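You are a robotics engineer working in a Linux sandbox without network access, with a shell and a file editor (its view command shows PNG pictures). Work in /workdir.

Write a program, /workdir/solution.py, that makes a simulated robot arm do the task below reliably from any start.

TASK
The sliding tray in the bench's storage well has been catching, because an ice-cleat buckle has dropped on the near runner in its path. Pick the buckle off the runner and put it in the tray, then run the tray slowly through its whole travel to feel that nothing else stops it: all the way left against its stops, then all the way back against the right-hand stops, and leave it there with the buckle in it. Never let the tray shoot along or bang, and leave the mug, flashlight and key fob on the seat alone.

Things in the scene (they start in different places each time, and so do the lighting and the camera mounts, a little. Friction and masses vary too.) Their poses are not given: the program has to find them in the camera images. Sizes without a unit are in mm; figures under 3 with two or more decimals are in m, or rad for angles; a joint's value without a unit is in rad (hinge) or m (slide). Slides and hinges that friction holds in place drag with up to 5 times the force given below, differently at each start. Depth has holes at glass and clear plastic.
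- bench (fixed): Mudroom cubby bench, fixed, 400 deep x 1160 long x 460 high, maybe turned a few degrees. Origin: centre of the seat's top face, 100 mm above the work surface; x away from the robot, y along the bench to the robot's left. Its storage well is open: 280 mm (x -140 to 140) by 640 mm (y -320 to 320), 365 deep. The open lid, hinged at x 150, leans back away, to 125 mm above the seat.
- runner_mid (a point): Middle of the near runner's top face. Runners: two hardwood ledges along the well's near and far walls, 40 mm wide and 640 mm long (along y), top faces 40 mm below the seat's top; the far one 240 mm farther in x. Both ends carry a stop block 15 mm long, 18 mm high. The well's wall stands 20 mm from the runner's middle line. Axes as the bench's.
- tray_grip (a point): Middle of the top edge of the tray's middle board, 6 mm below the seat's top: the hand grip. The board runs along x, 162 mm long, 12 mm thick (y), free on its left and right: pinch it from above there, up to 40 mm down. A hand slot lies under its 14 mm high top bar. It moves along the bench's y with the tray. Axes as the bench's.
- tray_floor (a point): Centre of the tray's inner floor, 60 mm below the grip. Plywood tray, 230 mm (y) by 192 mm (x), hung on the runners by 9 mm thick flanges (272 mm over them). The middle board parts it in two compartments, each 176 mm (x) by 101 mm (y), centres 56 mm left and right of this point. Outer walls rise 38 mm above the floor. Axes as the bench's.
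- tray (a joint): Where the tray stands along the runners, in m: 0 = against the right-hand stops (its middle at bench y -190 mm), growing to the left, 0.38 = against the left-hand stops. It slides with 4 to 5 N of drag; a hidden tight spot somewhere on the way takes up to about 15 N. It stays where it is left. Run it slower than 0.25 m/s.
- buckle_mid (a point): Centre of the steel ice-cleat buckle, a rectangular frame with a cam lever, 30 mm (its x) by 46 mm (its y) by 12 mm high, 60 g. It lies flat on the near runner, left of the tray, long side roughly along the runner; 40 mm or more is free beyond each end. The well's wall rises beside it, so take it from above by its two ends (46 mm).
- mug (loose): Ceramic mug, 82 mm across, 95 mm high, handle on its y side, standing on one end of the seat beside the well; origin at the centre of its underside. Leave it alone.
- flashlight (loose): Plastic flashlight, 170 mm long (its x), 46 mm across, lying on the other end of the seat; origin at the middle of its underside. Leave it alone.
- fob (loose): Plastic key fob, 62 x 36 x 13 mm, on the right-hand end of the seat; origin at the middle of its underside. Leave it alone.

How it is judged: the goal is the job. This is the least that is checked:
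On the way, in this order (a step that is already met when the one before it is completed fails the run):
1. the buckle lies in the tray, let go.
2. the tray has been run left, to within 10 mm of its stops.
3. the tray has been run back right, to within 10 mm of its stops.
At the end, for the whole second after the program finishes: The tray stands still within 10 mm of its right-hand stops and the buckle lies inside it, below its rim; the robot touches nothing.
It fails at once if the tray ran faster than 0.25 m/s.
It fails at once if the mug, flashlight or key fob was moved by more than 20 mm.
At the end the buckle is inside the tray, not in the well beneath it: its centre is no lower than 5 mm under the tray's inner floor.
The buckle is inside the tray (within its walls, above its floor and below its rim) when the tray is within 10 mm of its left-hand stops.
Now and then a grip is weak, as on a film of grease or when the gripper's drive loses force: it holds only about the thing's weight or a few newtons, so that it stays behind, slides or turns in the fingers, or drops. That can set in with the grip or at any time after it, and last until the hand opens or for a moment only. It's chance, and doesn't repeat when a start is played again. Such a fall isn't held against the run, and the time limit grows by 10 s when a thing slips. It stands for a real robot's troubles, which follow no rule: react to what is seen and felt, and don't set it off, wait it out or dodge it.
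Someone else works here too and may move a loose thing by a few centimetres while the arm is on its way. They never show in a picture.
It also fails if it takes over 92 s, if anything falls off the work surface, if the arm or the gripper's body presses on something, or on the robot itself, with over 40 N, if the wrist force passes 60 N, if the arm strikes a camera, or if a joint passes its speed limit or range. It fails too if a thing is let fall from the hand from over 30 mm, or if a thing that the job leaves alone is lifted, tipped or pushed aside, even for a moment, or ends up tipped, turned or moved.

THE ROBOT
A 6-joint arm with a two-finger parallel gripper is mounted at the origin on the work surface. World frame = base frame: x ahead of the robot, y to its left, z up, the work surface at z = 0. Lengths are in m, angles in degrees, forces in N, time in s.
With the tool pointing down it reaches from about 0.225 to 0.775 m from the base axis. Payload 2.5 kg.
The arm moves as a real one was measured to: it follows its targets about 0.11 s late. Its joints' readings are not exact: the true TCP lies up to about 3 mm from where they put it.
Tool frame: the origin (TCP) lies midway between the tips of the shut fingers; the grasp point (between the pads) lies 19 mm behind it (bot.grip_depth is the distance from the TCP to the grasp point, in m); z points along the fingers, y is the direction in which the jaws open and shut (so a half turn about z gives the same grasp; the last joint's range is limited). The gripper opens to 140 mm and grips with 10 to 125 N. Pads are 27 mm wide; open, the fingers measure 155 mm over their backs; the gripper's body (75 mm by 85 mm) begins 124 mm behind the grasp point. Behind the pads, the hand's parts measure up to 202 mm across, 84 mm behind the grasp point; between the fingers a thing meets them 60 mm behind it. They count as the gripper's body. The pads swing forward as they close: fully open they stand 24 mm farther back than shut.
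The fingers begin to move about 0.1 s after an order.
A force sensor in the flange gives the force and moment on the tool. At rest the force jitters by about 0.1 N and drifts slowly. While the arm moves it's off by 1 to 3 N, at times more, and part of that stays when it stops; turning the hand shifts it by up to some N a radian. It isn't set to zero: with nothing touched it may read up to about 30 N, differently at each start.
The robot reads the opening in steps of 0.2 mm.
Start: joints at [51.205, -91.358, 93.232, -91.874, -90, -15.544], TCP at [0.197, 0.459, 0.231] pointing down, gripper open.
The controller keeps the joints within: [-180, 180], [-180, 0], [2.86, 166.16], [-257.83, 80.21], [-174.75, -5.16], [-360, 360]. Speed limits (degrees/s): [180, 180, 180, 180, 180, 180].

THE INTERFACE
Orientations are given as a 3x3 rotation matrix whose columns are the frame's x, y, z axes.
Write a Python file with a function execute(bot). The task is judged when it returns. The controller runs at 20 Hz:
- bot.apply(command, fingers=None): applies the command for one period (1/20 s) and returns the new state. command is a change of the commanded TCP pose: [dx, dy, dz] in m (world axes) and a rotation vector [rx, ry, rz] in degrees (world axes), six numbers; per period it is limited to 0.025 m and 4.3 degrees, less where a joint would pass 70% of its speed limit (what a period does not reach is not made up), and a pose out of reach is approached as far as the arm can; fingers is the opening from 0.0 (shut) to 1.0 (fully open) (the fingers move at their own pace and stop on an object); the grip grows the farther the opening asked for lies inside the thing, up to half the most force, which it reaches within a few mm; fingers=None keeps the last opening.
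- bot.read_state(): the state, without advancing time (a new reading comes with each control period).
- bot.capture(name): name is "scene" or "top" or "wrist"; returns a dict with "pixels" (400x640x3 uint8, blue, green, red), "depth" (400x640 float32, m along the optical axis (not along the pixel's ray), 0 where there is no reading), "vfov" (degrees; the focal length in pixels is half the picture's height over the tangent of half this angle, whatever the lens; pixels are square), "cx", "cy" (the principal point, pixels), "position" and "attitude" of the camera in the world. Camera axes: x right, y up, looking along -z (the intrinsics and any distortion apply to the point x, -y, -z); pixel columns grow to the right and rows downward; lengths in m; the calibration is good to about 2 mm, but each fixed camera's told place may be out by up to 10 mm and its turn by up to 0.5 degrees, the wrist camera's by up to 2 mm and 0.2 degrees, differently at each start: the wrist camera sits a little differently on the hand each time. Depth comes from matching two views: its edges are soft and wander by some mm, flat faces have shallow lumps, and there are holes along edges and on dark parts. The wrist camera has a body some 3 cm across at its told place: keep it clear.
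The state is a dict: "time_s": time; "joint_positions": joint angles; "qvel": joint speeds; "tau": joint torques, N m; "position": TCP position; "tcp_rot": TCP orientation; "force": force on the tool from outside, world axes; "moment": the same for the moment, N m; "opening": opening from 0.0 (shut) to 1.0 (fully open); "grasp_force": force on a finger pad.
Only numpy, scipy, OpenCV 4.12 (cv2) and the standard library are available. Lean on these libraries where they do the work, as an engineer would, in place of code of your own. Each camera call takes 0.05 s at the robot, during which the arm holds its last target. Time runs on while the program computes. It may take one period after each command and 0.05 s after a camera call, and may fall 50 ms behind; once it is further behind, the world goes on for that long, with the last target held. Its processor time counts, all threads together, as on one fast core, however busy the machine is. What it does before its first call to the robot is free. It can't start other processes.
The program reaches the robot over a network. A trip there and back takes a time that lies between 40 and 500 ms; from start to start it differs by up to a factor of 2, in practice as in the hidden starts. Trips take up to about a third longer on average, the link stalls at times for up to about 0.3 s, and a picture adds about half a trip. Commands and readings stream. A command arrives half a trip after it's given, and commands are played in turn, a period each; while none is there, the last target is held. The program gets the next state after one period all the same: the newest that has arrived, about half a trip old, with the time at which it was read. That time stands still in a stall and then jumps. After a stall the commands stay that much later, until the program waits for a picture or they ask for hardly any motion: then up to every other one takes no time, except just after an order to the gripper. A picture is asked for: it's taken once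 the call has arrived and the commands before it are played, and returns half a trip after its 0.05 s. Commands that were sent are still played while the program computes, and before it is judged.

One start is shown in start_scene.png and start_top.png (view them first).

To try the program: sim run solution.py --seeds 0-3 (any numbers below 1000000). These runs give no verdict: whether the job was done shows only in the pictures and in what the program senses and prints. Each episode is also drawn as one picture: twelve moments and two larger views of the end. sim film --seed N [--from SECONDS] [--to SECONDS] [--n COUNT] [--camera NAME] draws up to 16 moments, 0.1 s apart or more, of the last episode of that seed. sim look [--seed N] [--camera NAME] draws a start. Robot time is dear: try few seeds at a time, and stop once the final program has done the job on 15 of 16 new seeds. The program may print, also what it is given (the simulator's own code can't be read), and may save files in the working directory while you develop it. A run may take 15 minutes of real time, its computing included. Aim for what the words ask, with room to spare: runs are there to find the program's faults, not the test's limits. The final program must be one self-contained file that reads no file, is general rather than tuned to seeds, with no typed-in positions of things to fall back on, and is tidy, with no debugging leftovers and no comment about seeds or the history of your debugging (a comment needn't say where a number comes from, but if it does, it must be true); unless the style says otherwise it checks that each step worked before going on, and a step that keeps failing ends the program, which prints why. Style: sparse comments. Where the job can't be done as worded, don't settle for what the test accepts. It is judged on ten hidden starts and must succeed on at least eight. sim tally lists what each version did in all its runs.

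View /workdir/start_scene.png

View /workdir/start_top.png

```bash
cd /workdir; ls -la; sim --help; python3 --version; nproc
```

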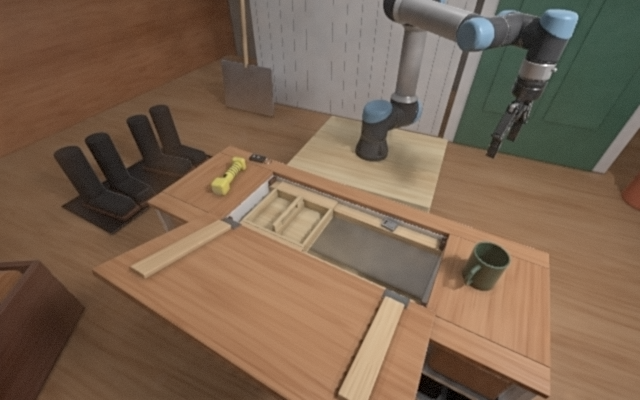

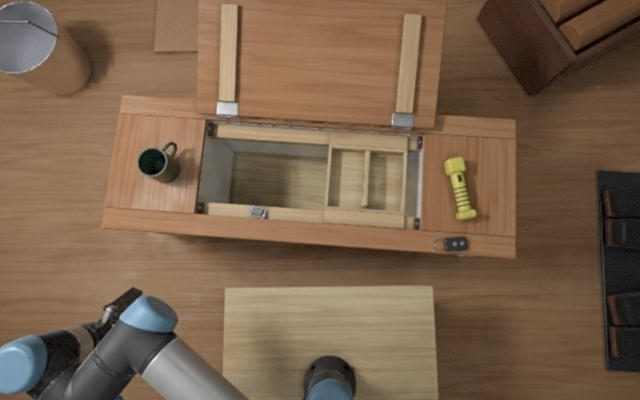

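```text
total 656
drwxr-xr-x  3 agent agent   4096 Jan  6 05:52 .
drwxr-xr-x 23 root  root    4096 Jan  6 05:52 ..
drwxr-xr-x  2 agent agent   4096 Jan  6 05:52 pics
-rw-r--r--  1 agent agent 335795 Jan  1  1970 start_scene.png
-rw-r--r--  1 agent agent 322443 Jan  1  1970 start_top.png
usage: sim [-h] {run,look,film,tally} ...

positional arguments:
  {run,look,film,tally}

options:
  -h, --help            show this help message and exit
Python 3.13.15
4
```

```bash
cd /workdir; sim run --help; sim look --help; sim film --help; sim tally; ls pics; python3 -c "import numpy,scipy,cv2;print(numpy.__version__,scipy.__version__,cv2.__version__)"; python3 -c "import matplotlib"
```

```bash
cd /workdir; sim look --seed 1 --camera wrist; sim look --seed 1 --camera top;  sim look --seed 2 --camera top; sim look --seed 3; ls pics
```

```text
usage: sim run [-h] [--seeds SEEDS] [--film] program

positional arguments:
  program

options:
  -h, --help     show this help message and exit
  --seeds SEEDS
  --film
usage: sim look [-h] [--seed SEED] [--camera CAMERA]

options:
  -h, --help       show this help message and exit
  --seed SEED
  --camera CAMERA
usage: sim film [-h] [--seed SEED] [--from START] [--to STOP] [--n N]
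                [--camera CAMERA]

options:
  -h, --help       show this help message and exit
  --seed SEED
  --from START
  --to STOP
  --n N
  --camera CAMERA
no runs yet
2.3.5 1.16.1 4.12.0
Traceback (most recent call last):
  File "<string>", line 1, in <module>
    import matplotlib
ModuleNotFoundError: No module named 'matplotlib'
```

```text
picture: /workdir/pics/look_1.png
picture: /workdir/pics/look_2.png
picture: /workdir/pics/look_3.png
picture: /workdir/pics/look_4.png
look_1.png
look_2.png
look_3.png
look_4.png
```

View /workdir/pics/look_1.png

View /workdir/pics/look_2.png

View /workdir/pics/look_3.png

View /workdir/pics/look_4.png

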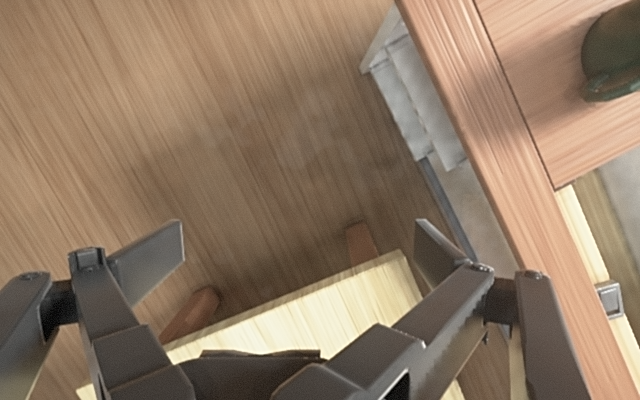

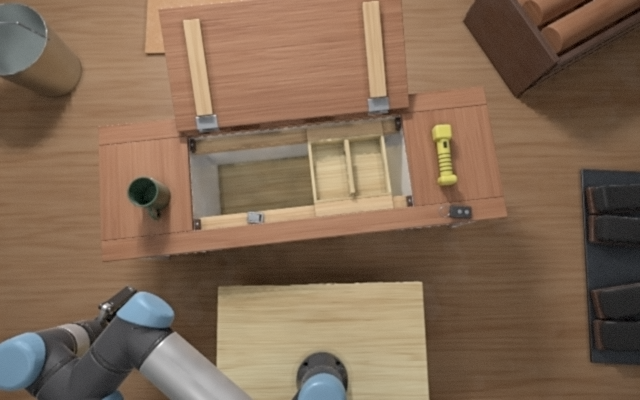

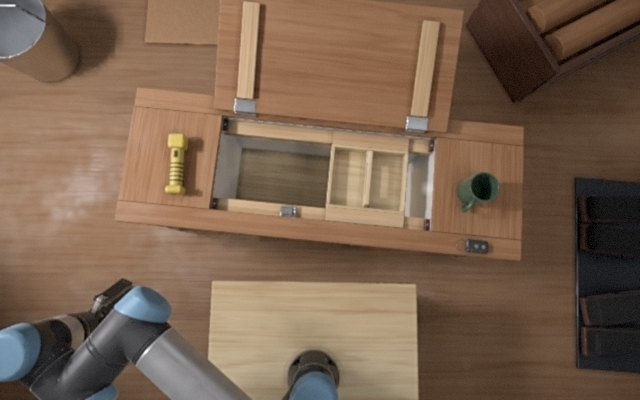

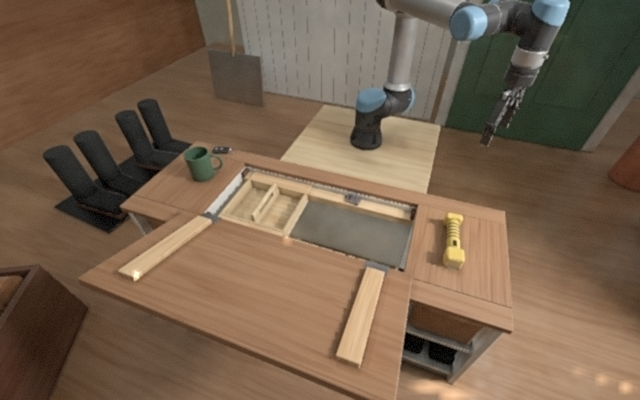

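```bash
cd /workdir; mkdir -p data; cat > probe.py <<'E'
import numpy as np, pickle, time
def execute(bot):
    s=bot.read_state(); print(s, bot.grip_depth, [a for a in dir(bot) if not a.startswith('_')])
    out={'s':s}
    for n in ('top','scene','wrist'):
        out[n]=bot.capture(n); print(n,{k:v for k,v in out[n].items() if k not in('pixels','depth')}, bot.read_state()['time_s'])
    pickle.dump(out,open('data/p_%d.pkl'%(int(time.time()*1000)%10**8),'wb'))
E
sim run probe.py --seeds 0-2; ls data pics
```

```text
seed 0: ran (2.46 s)
  peaks (forces smoothed over 0.04 s; joint_speed as a share of its limit): {'wrist_N': 0.02, 'joint_speed': 0.0}
  printed:
    {'time_s': 0.0, 'joint_positions': array([ 51.2045506 , -91.35812043,  93.23237997, -91.87378245,
           -90.00021046, -15.5454909 ]), 'qvel': array([ 0.02164103, -0.01567008, -0.04530783, -0.00751442, -0.02637779,
            0.0049176 ]), 'tau': array([ 3.19134960e-02, -2.24894880e+01, -2.36963137e+01, -2.67744875e+00,
           -4.15261738e-03,  1.58739725e-02]), 'position': array([0.19737723, 0.45939804, 0.23119296]), 'tcp_rot': array([[ 3.94743191e-01,  9.18791496e-01, -2.35423501e-06],
           [ 9.18791496e-01, -3.94743191e-01, -8.79121871e-06],
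           [-9.00661524e-06,  1.30722262e-06, -1.00000000e+00]]), 'force': array([  5.10052412,   9.27740401, -15.50610979]), 'moment': array([ 0.2207549 , -0.2909909 , -0.10083728]), 'grasp_force': 0.0, 'opening': 0.9995571428571428} 0.0188 ['PlanningError', 'apply', 'capture', 'grip_depth', 'read_state']
    top {'vfov': 52.46538142104538, 'cx': 320.5083410138549, 'cy': 196.59218599308346, 'position': array([ 0.35698066, -0.00948655,  1.23341512]), 'attitude': array([[-0.01016338,  0.9892965 , -0.14556493],
           [-0.99994718, -0.00983223,  0.00299421],
           [ 0.00153093,  0.14558767,  0.98934417]])} 0.2583
    scene {'vfov': 66.315306201419, 'cx': 322.474066611967, 'cy': 199.36936640145845, 'position': array([1.17765946, 0.26480851, 0.81232537]), 'attitude': array([[-0.3719935 , -0.65013233,  0.66253211],
           [ 0.92817743, -0.26849873,  0.25767244],
           [ 0.01036784,  0.71079983,  0.70331793]])} 0.625
    wrist {'vfov': 60.482691573618474, 'cx': 325.2756109578604, 'cy': 197.9781579002315, 'position': array([0.23791275, 0.51159642, 0.45495516]), 'attitude': array([[ 9.18710275e-01,  3.87087628e-01,  7.83236768e-02],
           [-3.94932156e-01,  9.00387015e-01,  1.82570029e-01],
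           [ 1.48977880e-04, -1.98661500e-01,  9.80068154e-01]])} 1.0583
seed 1: ran (2.07 s)
  peaks (forces smoothed over 0.04 s; joint_speed as a share of its limit): {'wrist_N': 0.02, 'joint_speed': 0.0}
  printed:
    {'time_s': 0.0, 'joint_positions': array([ 51.20523815, -91.35812043,  93.23169242, -91.87378245,
           -90.00021046, -15.5441158 ]), 'qvel': array([-0.01187101,  0.00795357, -0.03816029,  0.01063778,  0.06687576,
            0.0472021 ]), 'tau': array([  0.04051984, -22.54153054, -23.67667105,  -2.67155488,
             0.03970337,   0.03695715]), 'position': array([0.1973744 , 0.45940375, 0.23119886]), 'tcp_rot': array([[ 3.94754216e-01,  9.18786759e-01,  5.16426120e-06],
           [ 9.18786759e-01, -3.94754216e-01,  5.61496007e-07],
           [ 2.55450898e-06,  4.52320189e-06, -1.00000000e+00]]), 'force': array([ 1.23629277, -9.21931057, -4.00857503]), 'moment': array([-0.09224928,  0.04098477, -0.11287306]), 'grasp_force': 0.0, 'opening': 0.9995571428571428} 0.0188 ['PlanningError', 'apply', 'capture', 'grip_depth', 'read_state']
    top {'vfov': 52.46538142104538, 'cx': 320.5083410138549, 'cy': 196.59218599308346, 'position': array([0.33363866, 0.00227726, 1.25195088]), 'attitude': array([[-0.02015373,  0.98791193, -0.15370053],
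           [-0.9997826 , -0.02073581, -0.00218483],
           [-0.00534552,  0.15362308,  0.98811506]])} 0.1833
    scene {'vfov': 66.315306201419, 'cx': 322.474066611967, 'cy': 199.36936640145845, 'position': array([1.18259181, 0.24230666, 0.77167852]), 'attitude': array([[-0.33599878, -0.65043649,  0.68120276],
           [ 0.94183472, -0.2375764 ,  0.23770743],
           [ 0.00722411,  0.72144981,  0.69242905]])} 0.4667
    wrist {'vfov': 60.482691573618474, 'cx': 325.2756109578604, 'cy': 197.9781579002315, 'position': array([0.23791275, 0.51159656, 0.45495257]), 'attitude': array([[ 9.18710330e-01,  3.87087478e-01,  7.83237781e-02],
           [-3.94932029e-01,  9.00387074e-01,  1.82570014e-01],
           [ 1.48848747e-04, -1.98661526e-01,  9.80068149e-01]])} 0.6917
seed 2: ran (2.06 s)
  peaks (forces smoothed over 0.04 s; joint_speed as a share of its limit): {'wrist_N': 0.02, 'joint_speed': 0.0}
  printed:
    {'time_s': 0.0, 'joint_positions': array([ 51.2059257 , -91.35812043,  93.23237997, -91.87378245,
           -90.00021046, -15.5441158 ]), 'qvel': array([-0.01791429, -0.02230314,  0.03403965,  0.03013959,  0.0433941 ,
           -0.03071615]), 'tau': array([ 3.20560690e-02, -2.25765141e+01, -2.36978647e+01, -2.67823993e+00,
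           -5.51452095e-04, -2.85891105e-02]), 'position': array([0.1973662 , 0.45940278, 0.23119296]), 'tcp_rot': array([[ 3.94743191e-01,  9.18791496e-01, -2.35402402e-06],
           [ 9.18791496e-01, -3.94743191e-01, -8.79127521e-06],
           [-9.00658386e-06,  1.30743878e-06, -1.00000000e+00]]), 'force': array([ -0.38605387,  -3.20490441, -13.40669277]), 'moment': array([ 0.12665216,  0.17693568, -0.04506034]), 'grasp_force': 0.0, 'opening': 0.9995571428571428} 0.0188 ['PlanningError', 'apply', 'capture', 'grip_depth', 'read_state']
    top {'vfov': 52.46538142104538, 'cx': 320.5083410138549, 'cy': 196.59218599308346, 'position': array([0.348412  , 0.01683885, 1.26329895]), 'attitude': array([[ 0.01138695,  0.98847306, -0.15096804],
           [-0.99959433,  0.01519425,  0.02408969],
           [ 0.02610585,  0.15063248,  0.98824508]])} 0.2417
    scene {'vfov': 66.315306201419, 'cx': 322.474066611967, 'cy': 199.36936640145845, 'position': array([1.19508736, 0.27557537, 0.7932076 ]), 'attitude': array([[-0.37403058, -0.64763986,  0.66382508],
           [ 0.92730726, -0.25018551,  0.27840341],
           [-0.01422573,  0.71970121,  0.69413817]])} 0.4667
    wrist {'vfov': 60.482691573618474, 'cx': 325.2756109578604, 'cy': 197.9781579002315, 'position': array([0.237918  , 0.51159723, 0.45495201]), 'attitude': array([[ 9.18710367e-01,  3.87087411e-01,  7.83236705e-02],
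           [-3.94931942e-01,  9.00387132e-01,  1.82569912e-01],
           [ 1.48889429e-04, -1.98661390e-01,  9.80068176e-01]])} 0.7
3 run
data:
p_14796433.pkl
p_14796467.pkl
p_14797441.pkl

pics:
look_1.png
look_2.png
look_3.png
look_4.png
```

```bash
cd /workdir; cat > viz.py <<'E'
import numpy as np, cv2, pickle, glob
def cloud(c):
    d=c['depth']; h,w=d.shape; f=h/2/np.tan(np.radians(c['vfov'])/2)
    u,v=np.meshgrid(np.arange(w),np.arange(h))
    P=np.stack([(u-c['cx'])/f*d,-(v-c['cy'])/f*d,-d],-1)
    return P@c['attitude'].T+c['position']
def hm(c,lo=0.0,hi=0.13):
    z=cloud(c)[...,2]
    im=cv2.applyColorMap((np.clip((z-lo)/(hi-lo),0,1)*255).astype(np.uint8),cv2.COLORMAP_TURBO)
    im[c['depth']==0]=0
    return im
E
python3 -c "
from viz import *
rows=[]
for f in sorted(glob.glob('data/p_*'))[:2]:
    o=pickle.load(open(f,'rb'))
    rows.append(np.hstack([cv2.resize(hm(o['top'])[50:300,80:560],None,fx=2,fy=2,interpolation=0),cv2.resize(o['top']['pixels'][50:300,80:560],None,fx=2,fy=2)]))
cv2.imwrite('a.png',np.vstack(rows))
cv2.imwrite('b.png',np.hstack([hm(o['wrist'],0,0.4),hm(o['scene'])]))
s=o['s'];c=o['wrist'];print(s['tcp_rot'].T@(c['position']-s['position']),s['tcp_rot'].T@c['attitude'])
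"
```

View /workdir/a.png

View /workdir/b.png

```text
[ 0.06395732  0.01664378 -0.22375347] [[-1.93542411e-04  9.80067628e-01  1.98664056e-01]
 [ 9.99999971e-01  2.18357051e-04 -1.02999364e-04]
 [-1.44326040e-04  1.98664031e-01 -9.80067642e-01]]
```

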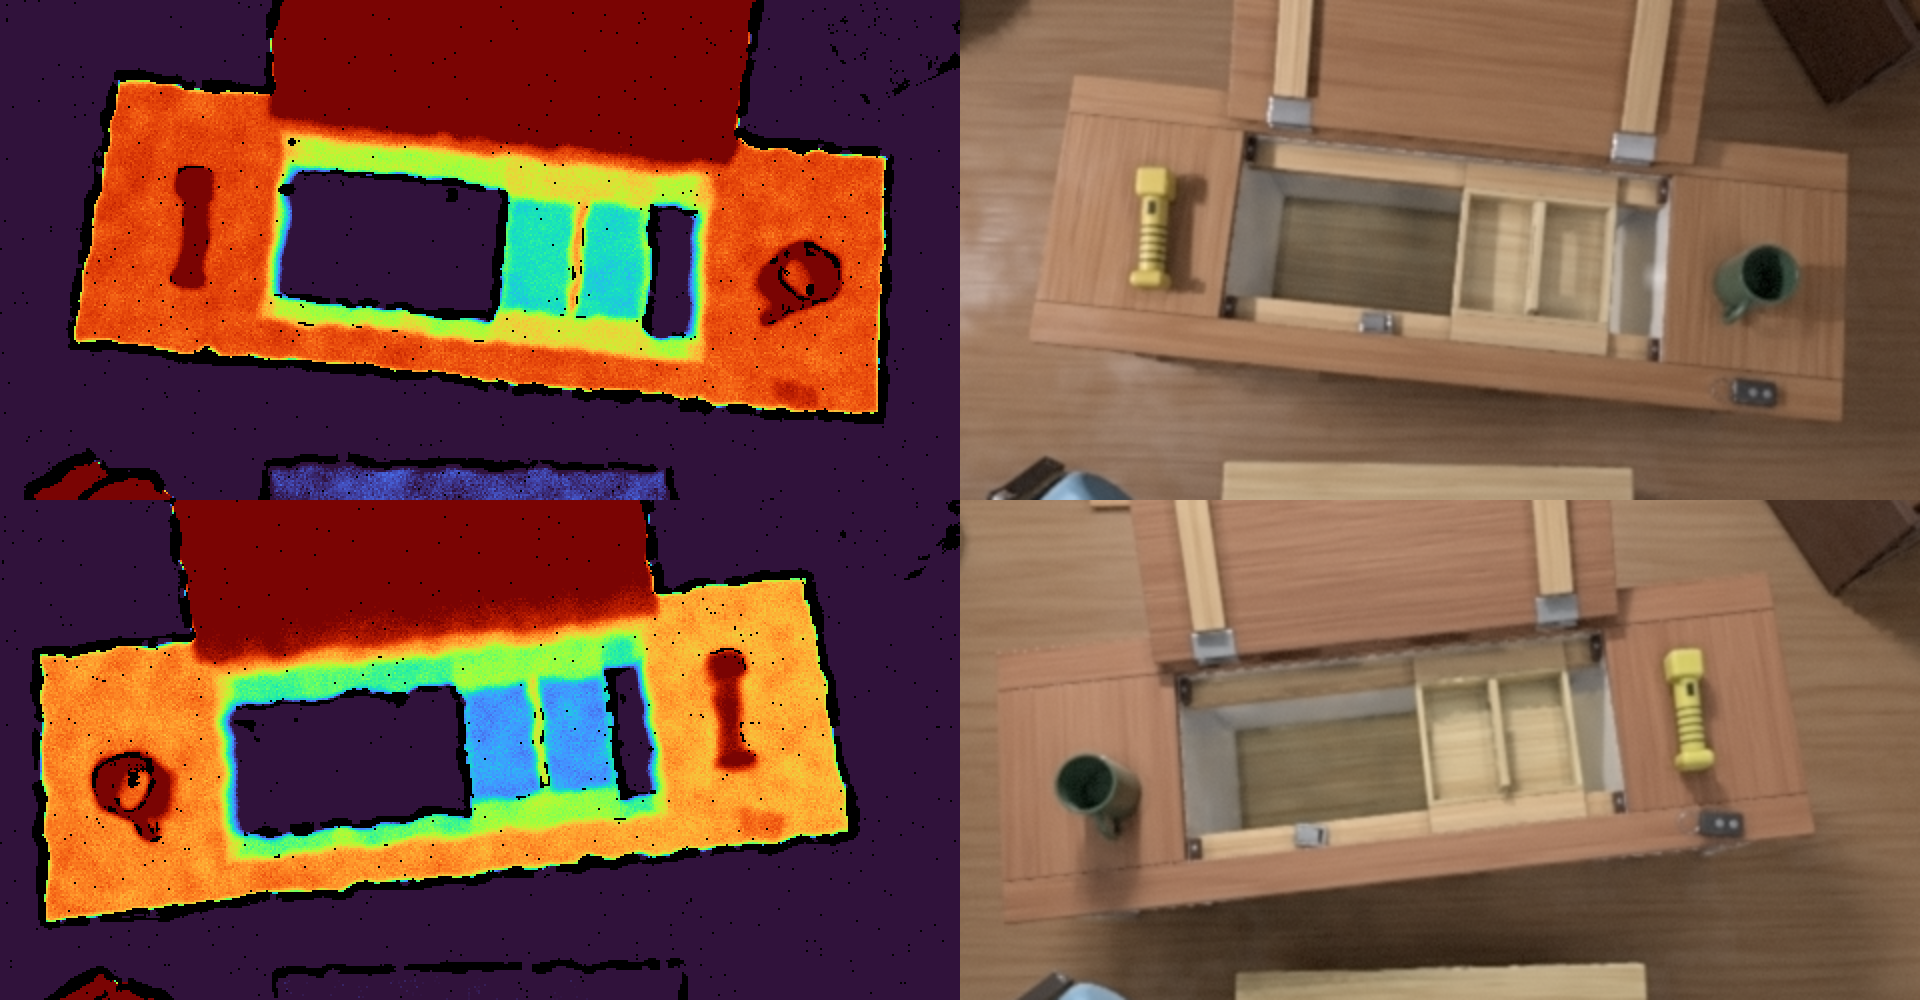

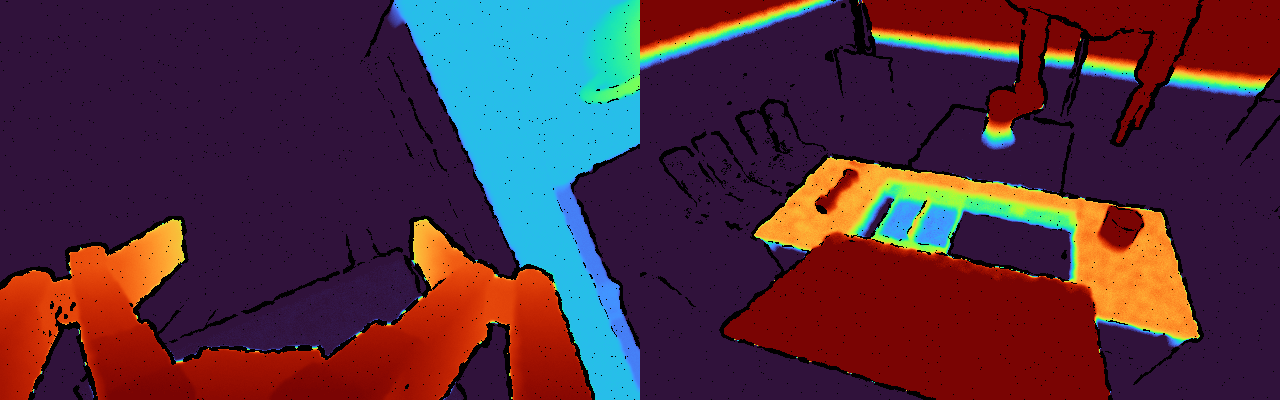

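```bash
cd /workdir; cat > probe.py <<'E'
import numpy as np, pickle, time, cv2
from scipy.spatial.transform import Rotation as Rot
def cloud(c):
    d=c['depth']; h,w=d.shape; f=h/2/np.tan(np.radians(c['vfov'])/2)
    u,v=np.meshgrid(np.arange(w),np.arange(h))
    P=np.stack([(u-c['cx'])/f*d,-(v-c['cy'])/f*d,-d],-1)
    return P@c['attitude'].T+c['position']
def down(yaw):
    c,s=np.cos(yaw),np.sin(yaw)
    return np.array([[c,s,0],[s,-c,0],[0,0,-1.]])
def execute(bot):
    s=bot.read_state(); cur={'p':s['position'].copy(),'R':s['tcp_rot'].copy()}
    out={'log':[]}
    def step(p,R,f=None):
        s=bot.apply(np.r_[p-cur['p'],np.degrees(Rot.from_matrix(R@cur['R'].T).as_rotvec())],f)
        cur['p'],cur['R']=p,R; out['log'].append((p,s)); return s
    def move(p,R,v=0.25,f=None):
        p0,R0=cur['p'],cur['R']; rv=Rot.from_matrix(R@R0.T).as_rotvec()
        n=int(max(np.linalg.norm(p-p0)/v*1.6,np.linalg.norm(rv)/1.0*1.6,0.3)*20)
        for i in range(1,n+1):
            a=(1-np.cos(np.pi*i/n))/2
            step(p0+a*(p-p0),Rot.from_rotvec(a*rv).as_matrix()@R0,f)
    def hold(n,f=None):
        for i in range(n): s=step(cur['p'],cur['R'],f)
        return s
    def cap(k,n):
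        out[k]=bot.capture(n); out[k]['s']=bot.read_state()
    cap('top','top'); P=cloud(out['top'])
    m=((abs(P[...,2]-0.1)<0.025)&(out['top']['depth']>0)).astype(np.uint8)
    m=cv2.morphologyEx(m,cv2.MORPH_OPEN,np.ones((3,3)))
    n,l,st,_=cv2.connectedComponentsWithStats(m); k=1+np.argmax(st[1:,4])
    (x,y),(a,b),ang=cv2.minAreaRect(P[l==k][:,:2].astype(np.float32))
    yaw=np.radians((ang+45)%90-45); print(x,y,a,b,np.degrees(yaw)); out['bench']=(x,y,yaw)
    R=down(yaw)
    W=lambda bx,by,z: np.array([x+bx*np.cos(yaw)-by*np.sin(yaw),y+bx*np.sin(yaw)+by*np.cos(yaw),z])
    move(np.r_[cur['p'][:2],0.3],cur['R'])
    move(W(-0.10,0,0.30),R); hold(6); cap('over','wrist')
    move(W(-0.12,0.10,0.16),R); hold(6); cap('b1','wrist')
    hold(20,0.55); cap('b2','wrist'); cap('sc1','scene')
    move(W(-0.06,-0.12,0.18),R,f=1.0); hold(6); cap('t1','wrist')
    hold(30,0.33); cap('t2','wrist'); cap('sc2','scene')
    hold(20,0.0); cap('t3','wrist')
    move(W(-0.172,-0.0,0.125),R); s=hold(10); f0=s['force']
    for i in range(130):
        s=step(cur['p']-[0,0,0.0003],R)
        if s['force'][2]-f0[2]>4: break
    hold(15); cap('touch','wrist')
    for p,s in out['log'][-30:]: print(round(s['time_s'],2),(p[2]*1000).round(2),(s['position']*1000).round(2),(s['force']-f0).round(1))
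    move(cur['p']+[0,0,0.05],R)
    pickle.dump(out,open('data/q_%d.pkl'%int(x*1e4),'wb'))
E
sim run probe.py --seeds 0-1; ls data pics
```

```text
seed 0: ran (23.35 s)
  peaks (forces smoothed over 0.04 s; joint_speed as a share of its limit): {'wrist_N': 59.24, 'joint_speed': 0.2}
  printed:
    0.6136291027069092 -0.026889264583587646 1.1744649410247803 0.40149199962615967 -5.9377899169921875
    19.68 103.1 [442.56  -9.08 105.54] [0.3 0.2 0.4]
    19.73 102.8 [442.55  -9.09 105.28] [0.3 0.  0.6]
    19.77 102.5 [442.55  -9.09 104.99] [ 0.1 -0.   0.4]
    19.83 102.2 [442.56  -9.08 104.64] [ 0.3 -0.   0.2]
    19.88 101.9 [442.56  -9.09 104.39] [-0.2 -0.2  0.2]
    19.93 101.6 [442.54  -9.09 104.03] [ 0.1  0.2 -0. ]
    19.98 101.3 [442.56  -9.08 103.74] [-0.  -0.3  0.4]
    20.04 101.0 [442.55  -9.09 103.39] [0.  0.2 0.7]
    20.09 100.7 [442.56  -9.09 103.09] [0.4 0.3 0.4]
    20.14 100.4 [442.55  -9.09 102.78] [ 0.  -0.   0.4]
    20.19 100.1 [442.54  -9.09 102.47] [0.4 0.1 0.5]
    20.25 99.8 [442.56  -9.09 102.14] [0.1 0.  0.1]
    20.29 99.5 [442.55  -9.09 101.88] [ 0.2 -0.3  0. ]
    20.34 99.2 [442.55  -9.09 101.59] [ 0.4 -0.6  0.3]
    20.39 98.9 [442.57  -9.11 101.41] [-3.9  0.4 10.1]
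    20.42 98.9 [442.59  -9.12 101.38] [-5.3  0.8 12.9]
    20.47 98.9 [442.62  -9.13 101.34] [-8.1  1.3 19. ]
    20.54 98.9 [442.65  -9.14 101.26] [-12.2   2.5  28.7]
    20.56 98.9 [442.65  -9.15 101.24] [-13.1   2.8  30.5]
    20.61 98.9 [442.68  -9.16 101.19] [-15.9   3.7  36.8]
    20.69 98.9 [442.72  -9.19 101.12] [-20.5   4.8  47.5]
    20.75 98.9 [442.75  -9.2  101.09] [-23.1   5.5  52.6]
    20.77 98.9 [442.75  -9.19 101.08] [-23.7   5.6  53. ]
    20.82 98.9 [442.76  -9.2  101.08] [-23.8   5.7  53.6]
    20.89 98.9 [442.76  -9.2  101.07] [-24.1   5.4  53.7]
    20.94 98.9 [442.77  -9.2  101.08] [-24.    5.5  53.7]
    20.99 98.9 [442.77  -9.2  101.08] [-24.1   5.8  53.6]
    21.03 98.9 [442.76  -9.19 101.08] [-24.    5.7  53.7]
    21.09 98.9 [442.76  -9.19 101.08] [-23.9   5.6  53.7]
    21.13 98.9 [442.76  -9.19 101.08] [-24.1   5.7  53.4]
seed 1: ran (21.38 s)
  peaks (forces smoothed over 0.04 s; joint_speed as a share of its limit): {'wrist_N': 40.59, 'joint_speed': 0.21}
  printed:
    0.5935940146446228 0.06891840696334839 0.39807185530662537 1.1696112155914307 4.7971391677856445
    17.88 104.0 [422.19  54.54 105.77] [-0.1  0.5  0.8]
    17.95 103.7 [422.19  54.53 105.37] [-0.6  0.6  0.5]
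    17.99 103.4 [422.2   54.54 105.13] [-0.7  0.4  0.2]
    18.04 103.1 [422.2   54.53 104.83] [-0.8  0.4  0.3]
    18.11 102.8 [422.2   54.53 104.43] [-0.3  0.3  0.5]
    18.15 102.5 [422.2   54.53 104.18] [-0.4 -0.1  0.3]
    18.2 102.2 [422.21  54.53 103.89] [-0.3 -0.3  0.7]
    18.25 101.9 [422.19  54.54 103.58] [-0.1 -0.5  0.8]
    18.3 101.6 [422.19  54.54 103.27] [-0.2 -0.3  0.5]
    18.33 101.3 [422.19  54.54 103.07] [-0.4 -0.6  0.4]
    18.41 101.0 [422.2   54.53 102.63] [-0.4 -0.6  0.8]
    18.46 100.7 [422.2   54.54 102.33] [-0.9 -0.7  0.9]
    18.51 100.4 [422.2   54.53 102.03] [-1.  -0.4  0.5]
    18.55 100.1 [422.19  54.54 101.78] [-0.8 -0.2  0.5]
    18.61 99.8 [422.2   54.53 101.44] [-2.4  0.   7.1]
    18.65 99.8 [422.23  54.51 101.38] [-5.9  0.5 12.6]
    18.71 99.8 [422.27  54.49 101.33] [-9.5  0.4 20.3]
    18.76 99.8 [422.29  54.49 101.28] [-12.4   0.6  26.9]
    18.81 99.8 [422.33  54.48 101.24] [-15.3   1.3  33.2]
    18.85 99.8 [422.34  54.47 101.22] [-16.5   1.6  36.2]
    18.9 99.8 [422.34  54.48 101.21] [-17.3   1.3  37.1]
    18.96 99.8 [422.35  54.47 101.22] [-17.2   1.1  37. ]
    19.01 99.8 [422.35  54.47 101.21] [-17.6   1.1  37.2]
    19.05 99.8 [422.36  54.48 101.21] [-17.4   1.7  37. ]
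    19.11 99.8 [422.35  54.47 101.21] [-17.9   1.   37.1]
    19.15 99.8 [422.35  54.47 101.21] [-17.5   1.2  36.9]
    19.18 99.8 [422.36  54.47 101.22] [-17.8   1.   37.1]
    19.25 99.8 [422.35  54.48 101.22] [-17.5   1.   37.5]
    19.31 99.8 [422.36  54.47 101.22] [-17.2   1.   37.2]
    19.35 99.8 [422.36  54.47 101.22] [-17.6   1.5  37. ]
seed 0 drawn, picture: /workdir/pics/film_5_0.png
seed 1 drawn, picture: /workdir/pics/film_5_1.png
2 run
data:
p_14796433.pkl
p_14796467.pkl
p_14797441.pkl
q_5935.pkl
q_6136.pkl

pics:
film_5_0.png
film_5_1.png
look_1.png
look_2.png
look_3.png
look_4.png
```

```bash
cd /workdir; python3 -c "
from viz import *
for f in sorted(glob.glob('data/q_*')):
    o=pickle.load(open(f,'rb'))
    cv2.imwrite(f[5:-4]+'.png',np.vstack([np.hstack([o[k]['pixels'] for k in ('over','b2','t2')]),np.hstack([hm(o[k],0.02,0.12) for k in ('over','b2','t2')]),np.hstack([o[k]['pixels'] for k in ('sc1','sc2','t3')])]))
"
```

View /workdir/q_5935.png

View /workdir/q_6136.png

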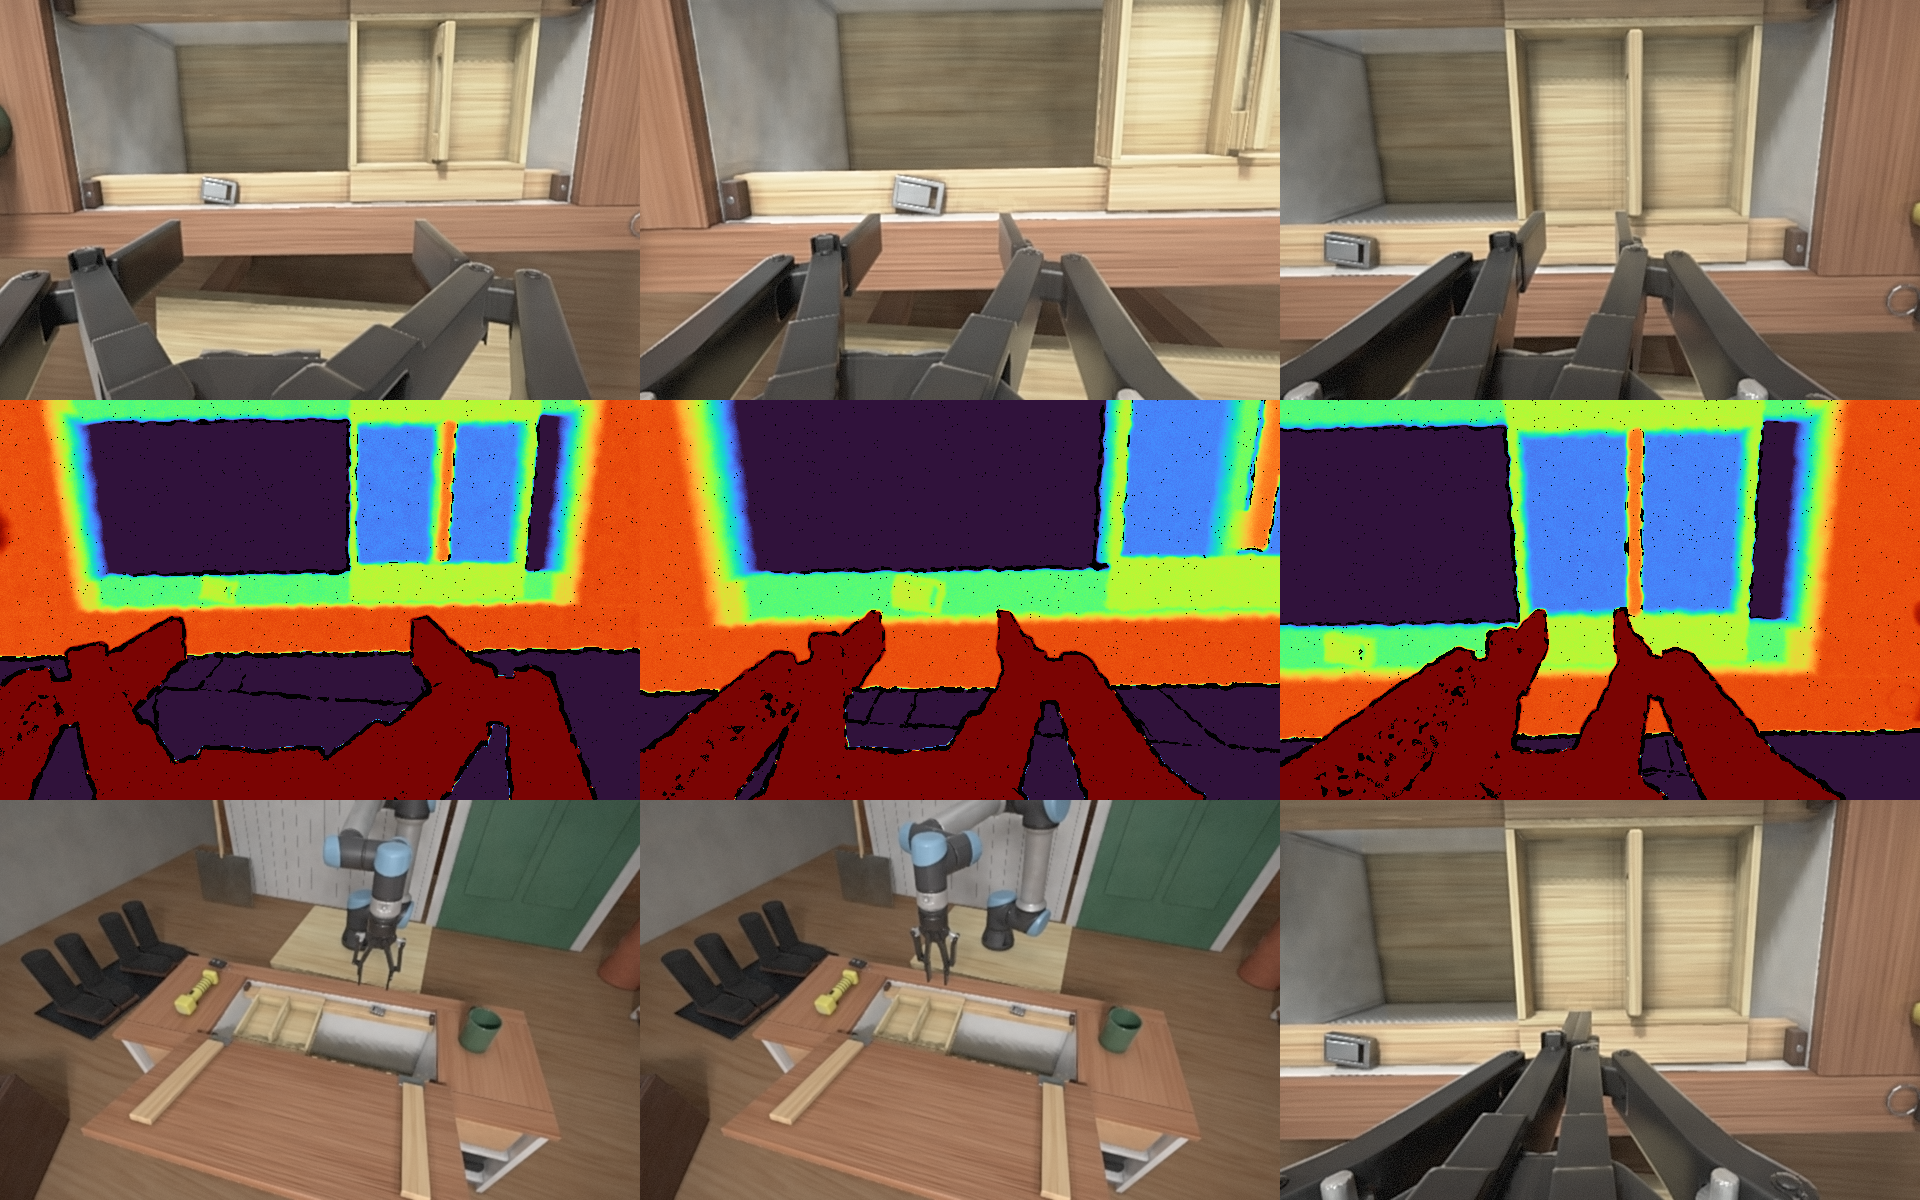

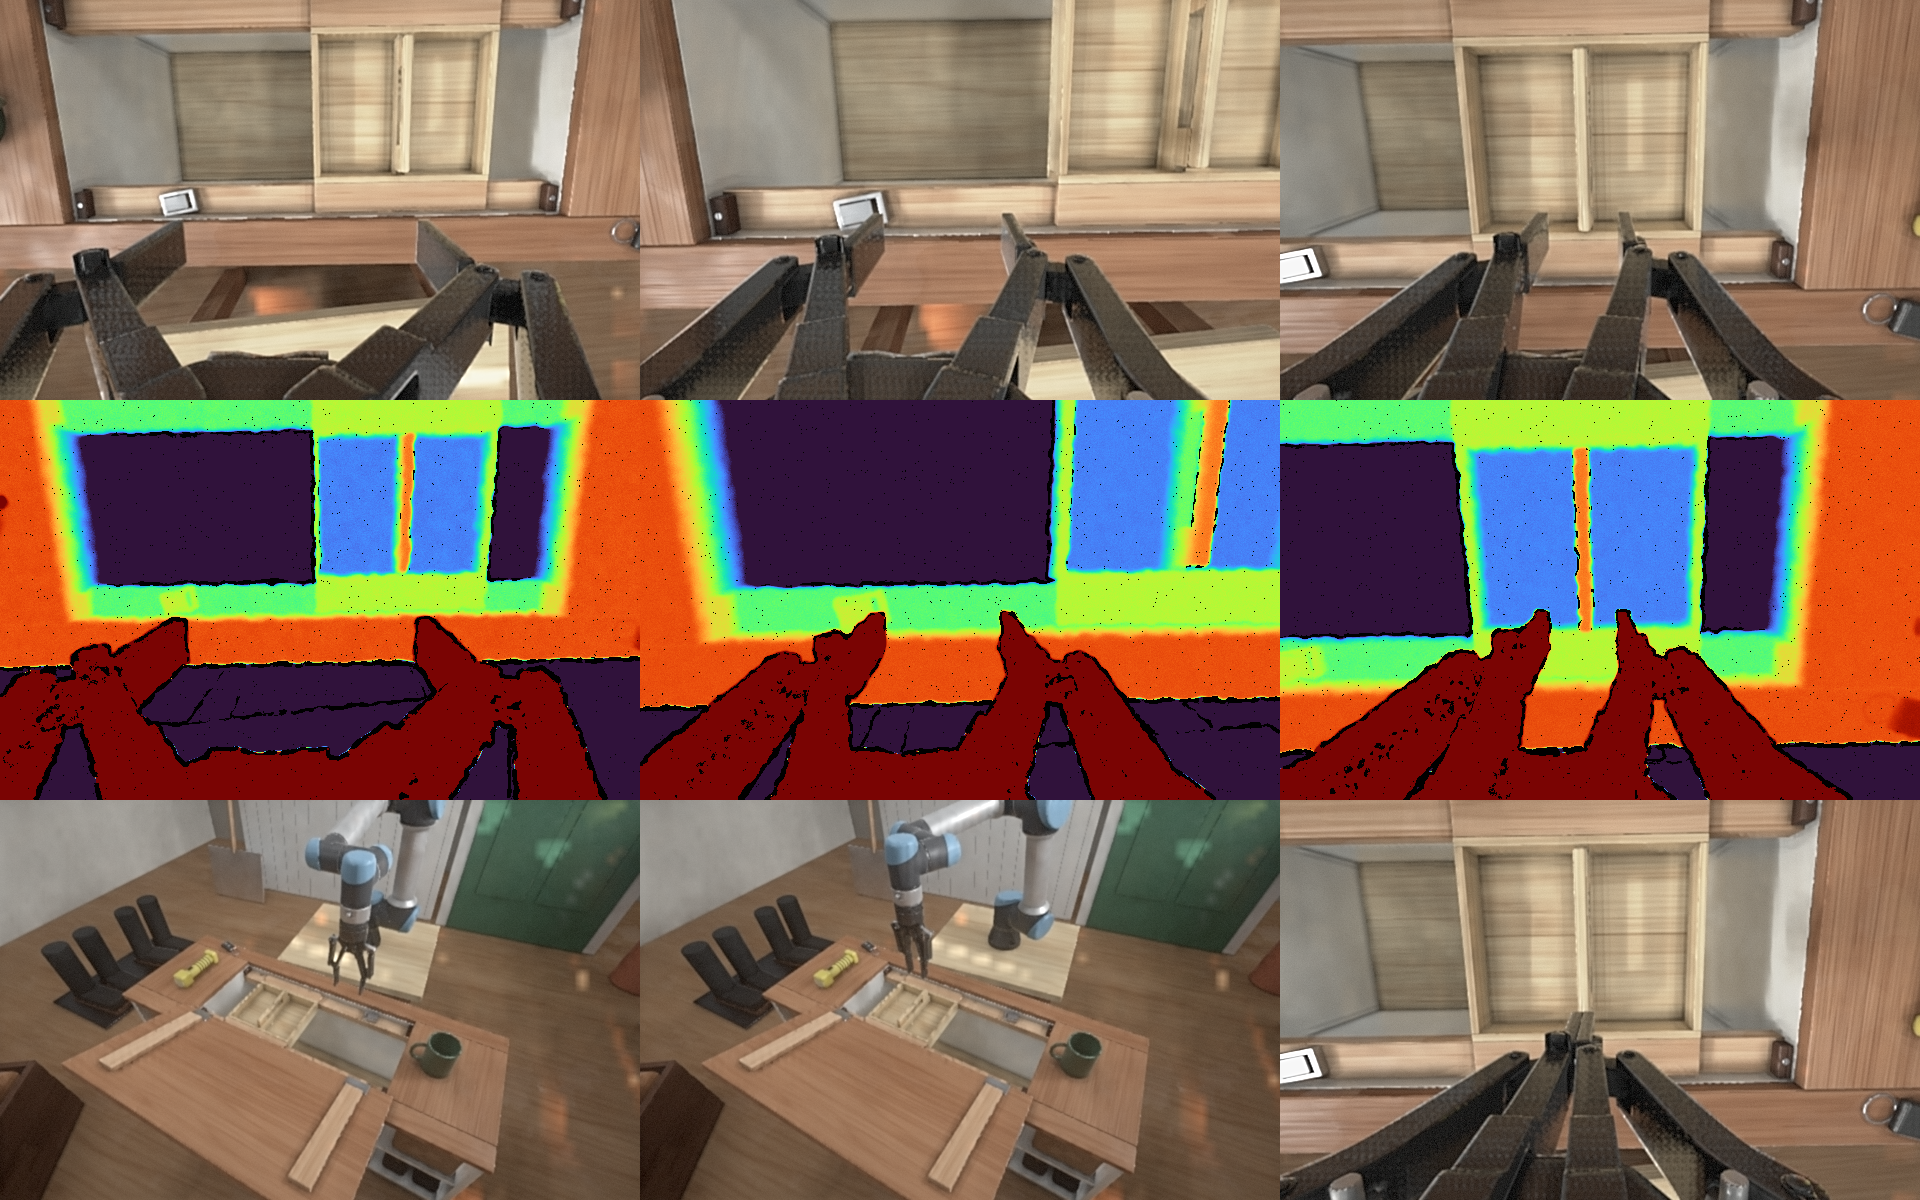

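```bash
cd /workdir; cat > an.py <<'E'
from viz import *
from scipy.optimize import least_squares
def tob(P,b):
    c,s=np.cos(b[3]),np.sin(b[3]); d=P-b[:3]
    return np.stack([c*d[...,0]+s*d[...,1],-s*d[...,0]+c*d[...,1],d[...,2]],-1)
def plot(pts,xr,yr,sc):
    im=np.full((int((yr[1]-yr[0])*sc),int((xr[1]-xr[0])*sc),3),255,np.uint8)
    for x in np.arange(-.4,.4,.01): 
        u=int((x-xr[0])*sc); v=int((yr[1]-x)*sc); col=(120,120,255) if round(x*100)%10==0 else (220,220,220)
        cv2.line(im,(u,0),(u,9999),col); cv2.line(im,(0,v),(9999,v),col)
    for p,col in pts:
        u=((p[:,0]-xr[0])*sc).astype(int); v=((yr[1]-p[:,1])*sc).astype(int); k=(u>=0)&(u<im.shape[1])&(v>=0)&(v<im.shape[0])
        im[v[k],u[k]]=col
    return im
if __name__=='__main__':
  ims=[]
  for f in sorted(glob.glob('data/q_*')):
    o=pickle.load(open(f,'rb')); x,y,a=o['bench']; b=np.array([x,y,0.1,a])
    A=[];B=[]
    for k,col in (('over',(0,0,0)),('b2',(255,0,0)),('t2',(0,150,0))):
        Q=tob(cloud(o[k])[o[k]['depth']>0],b)
        A.append((Q[(abs(Q[:,1]-0.03)<0.02)][:,[0,2]],col)); B.append((Q[abs(Q[:,0])<0.02][:,1:],col))
        m=(abs(Q[:,2])<0.01)&(Q[:,0]>-0.19)&((abs(Q[:,1])>0.34)|(Q[:,0]<-0.16)); print(k,np.linalg.lstsq(np.c_[Q[m,:2],np.ones(m.sum())],Q[m,2])[0]*1000,Q[m,2].std())
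    ims+= [plot(A,(-.22,.16),(-.08,.02),5000)[:,:1890],plot(B,(-.35,.35),(-.1,.02),2700)[:,:1889]]
  cv2.imwrite('a.png',np.vstack([i[:,:1889] for i in ims]))
E
python3 an.py
```

View /workdir/a.png

```text
over [-0.0190756  -1.13845855  2.22846714] 0.0011585699211243096
b2 [-0.23001077 -1.14233554  2.1641106 ] 0.0008914825804370718
t2 [-1.16840892 -1.80727423  1.77857222] 0.0009174887275614936
over [1.43995572e-03 5.36488380e-01 2.14172770e+00] 0.0010330721920495834
b2 [-0.2653097   0.75653568  1.98292362] 0.000884956435087358
t2 [-1.57666499 -0.03331023  1.96607799] 0.0009736751631853845
```

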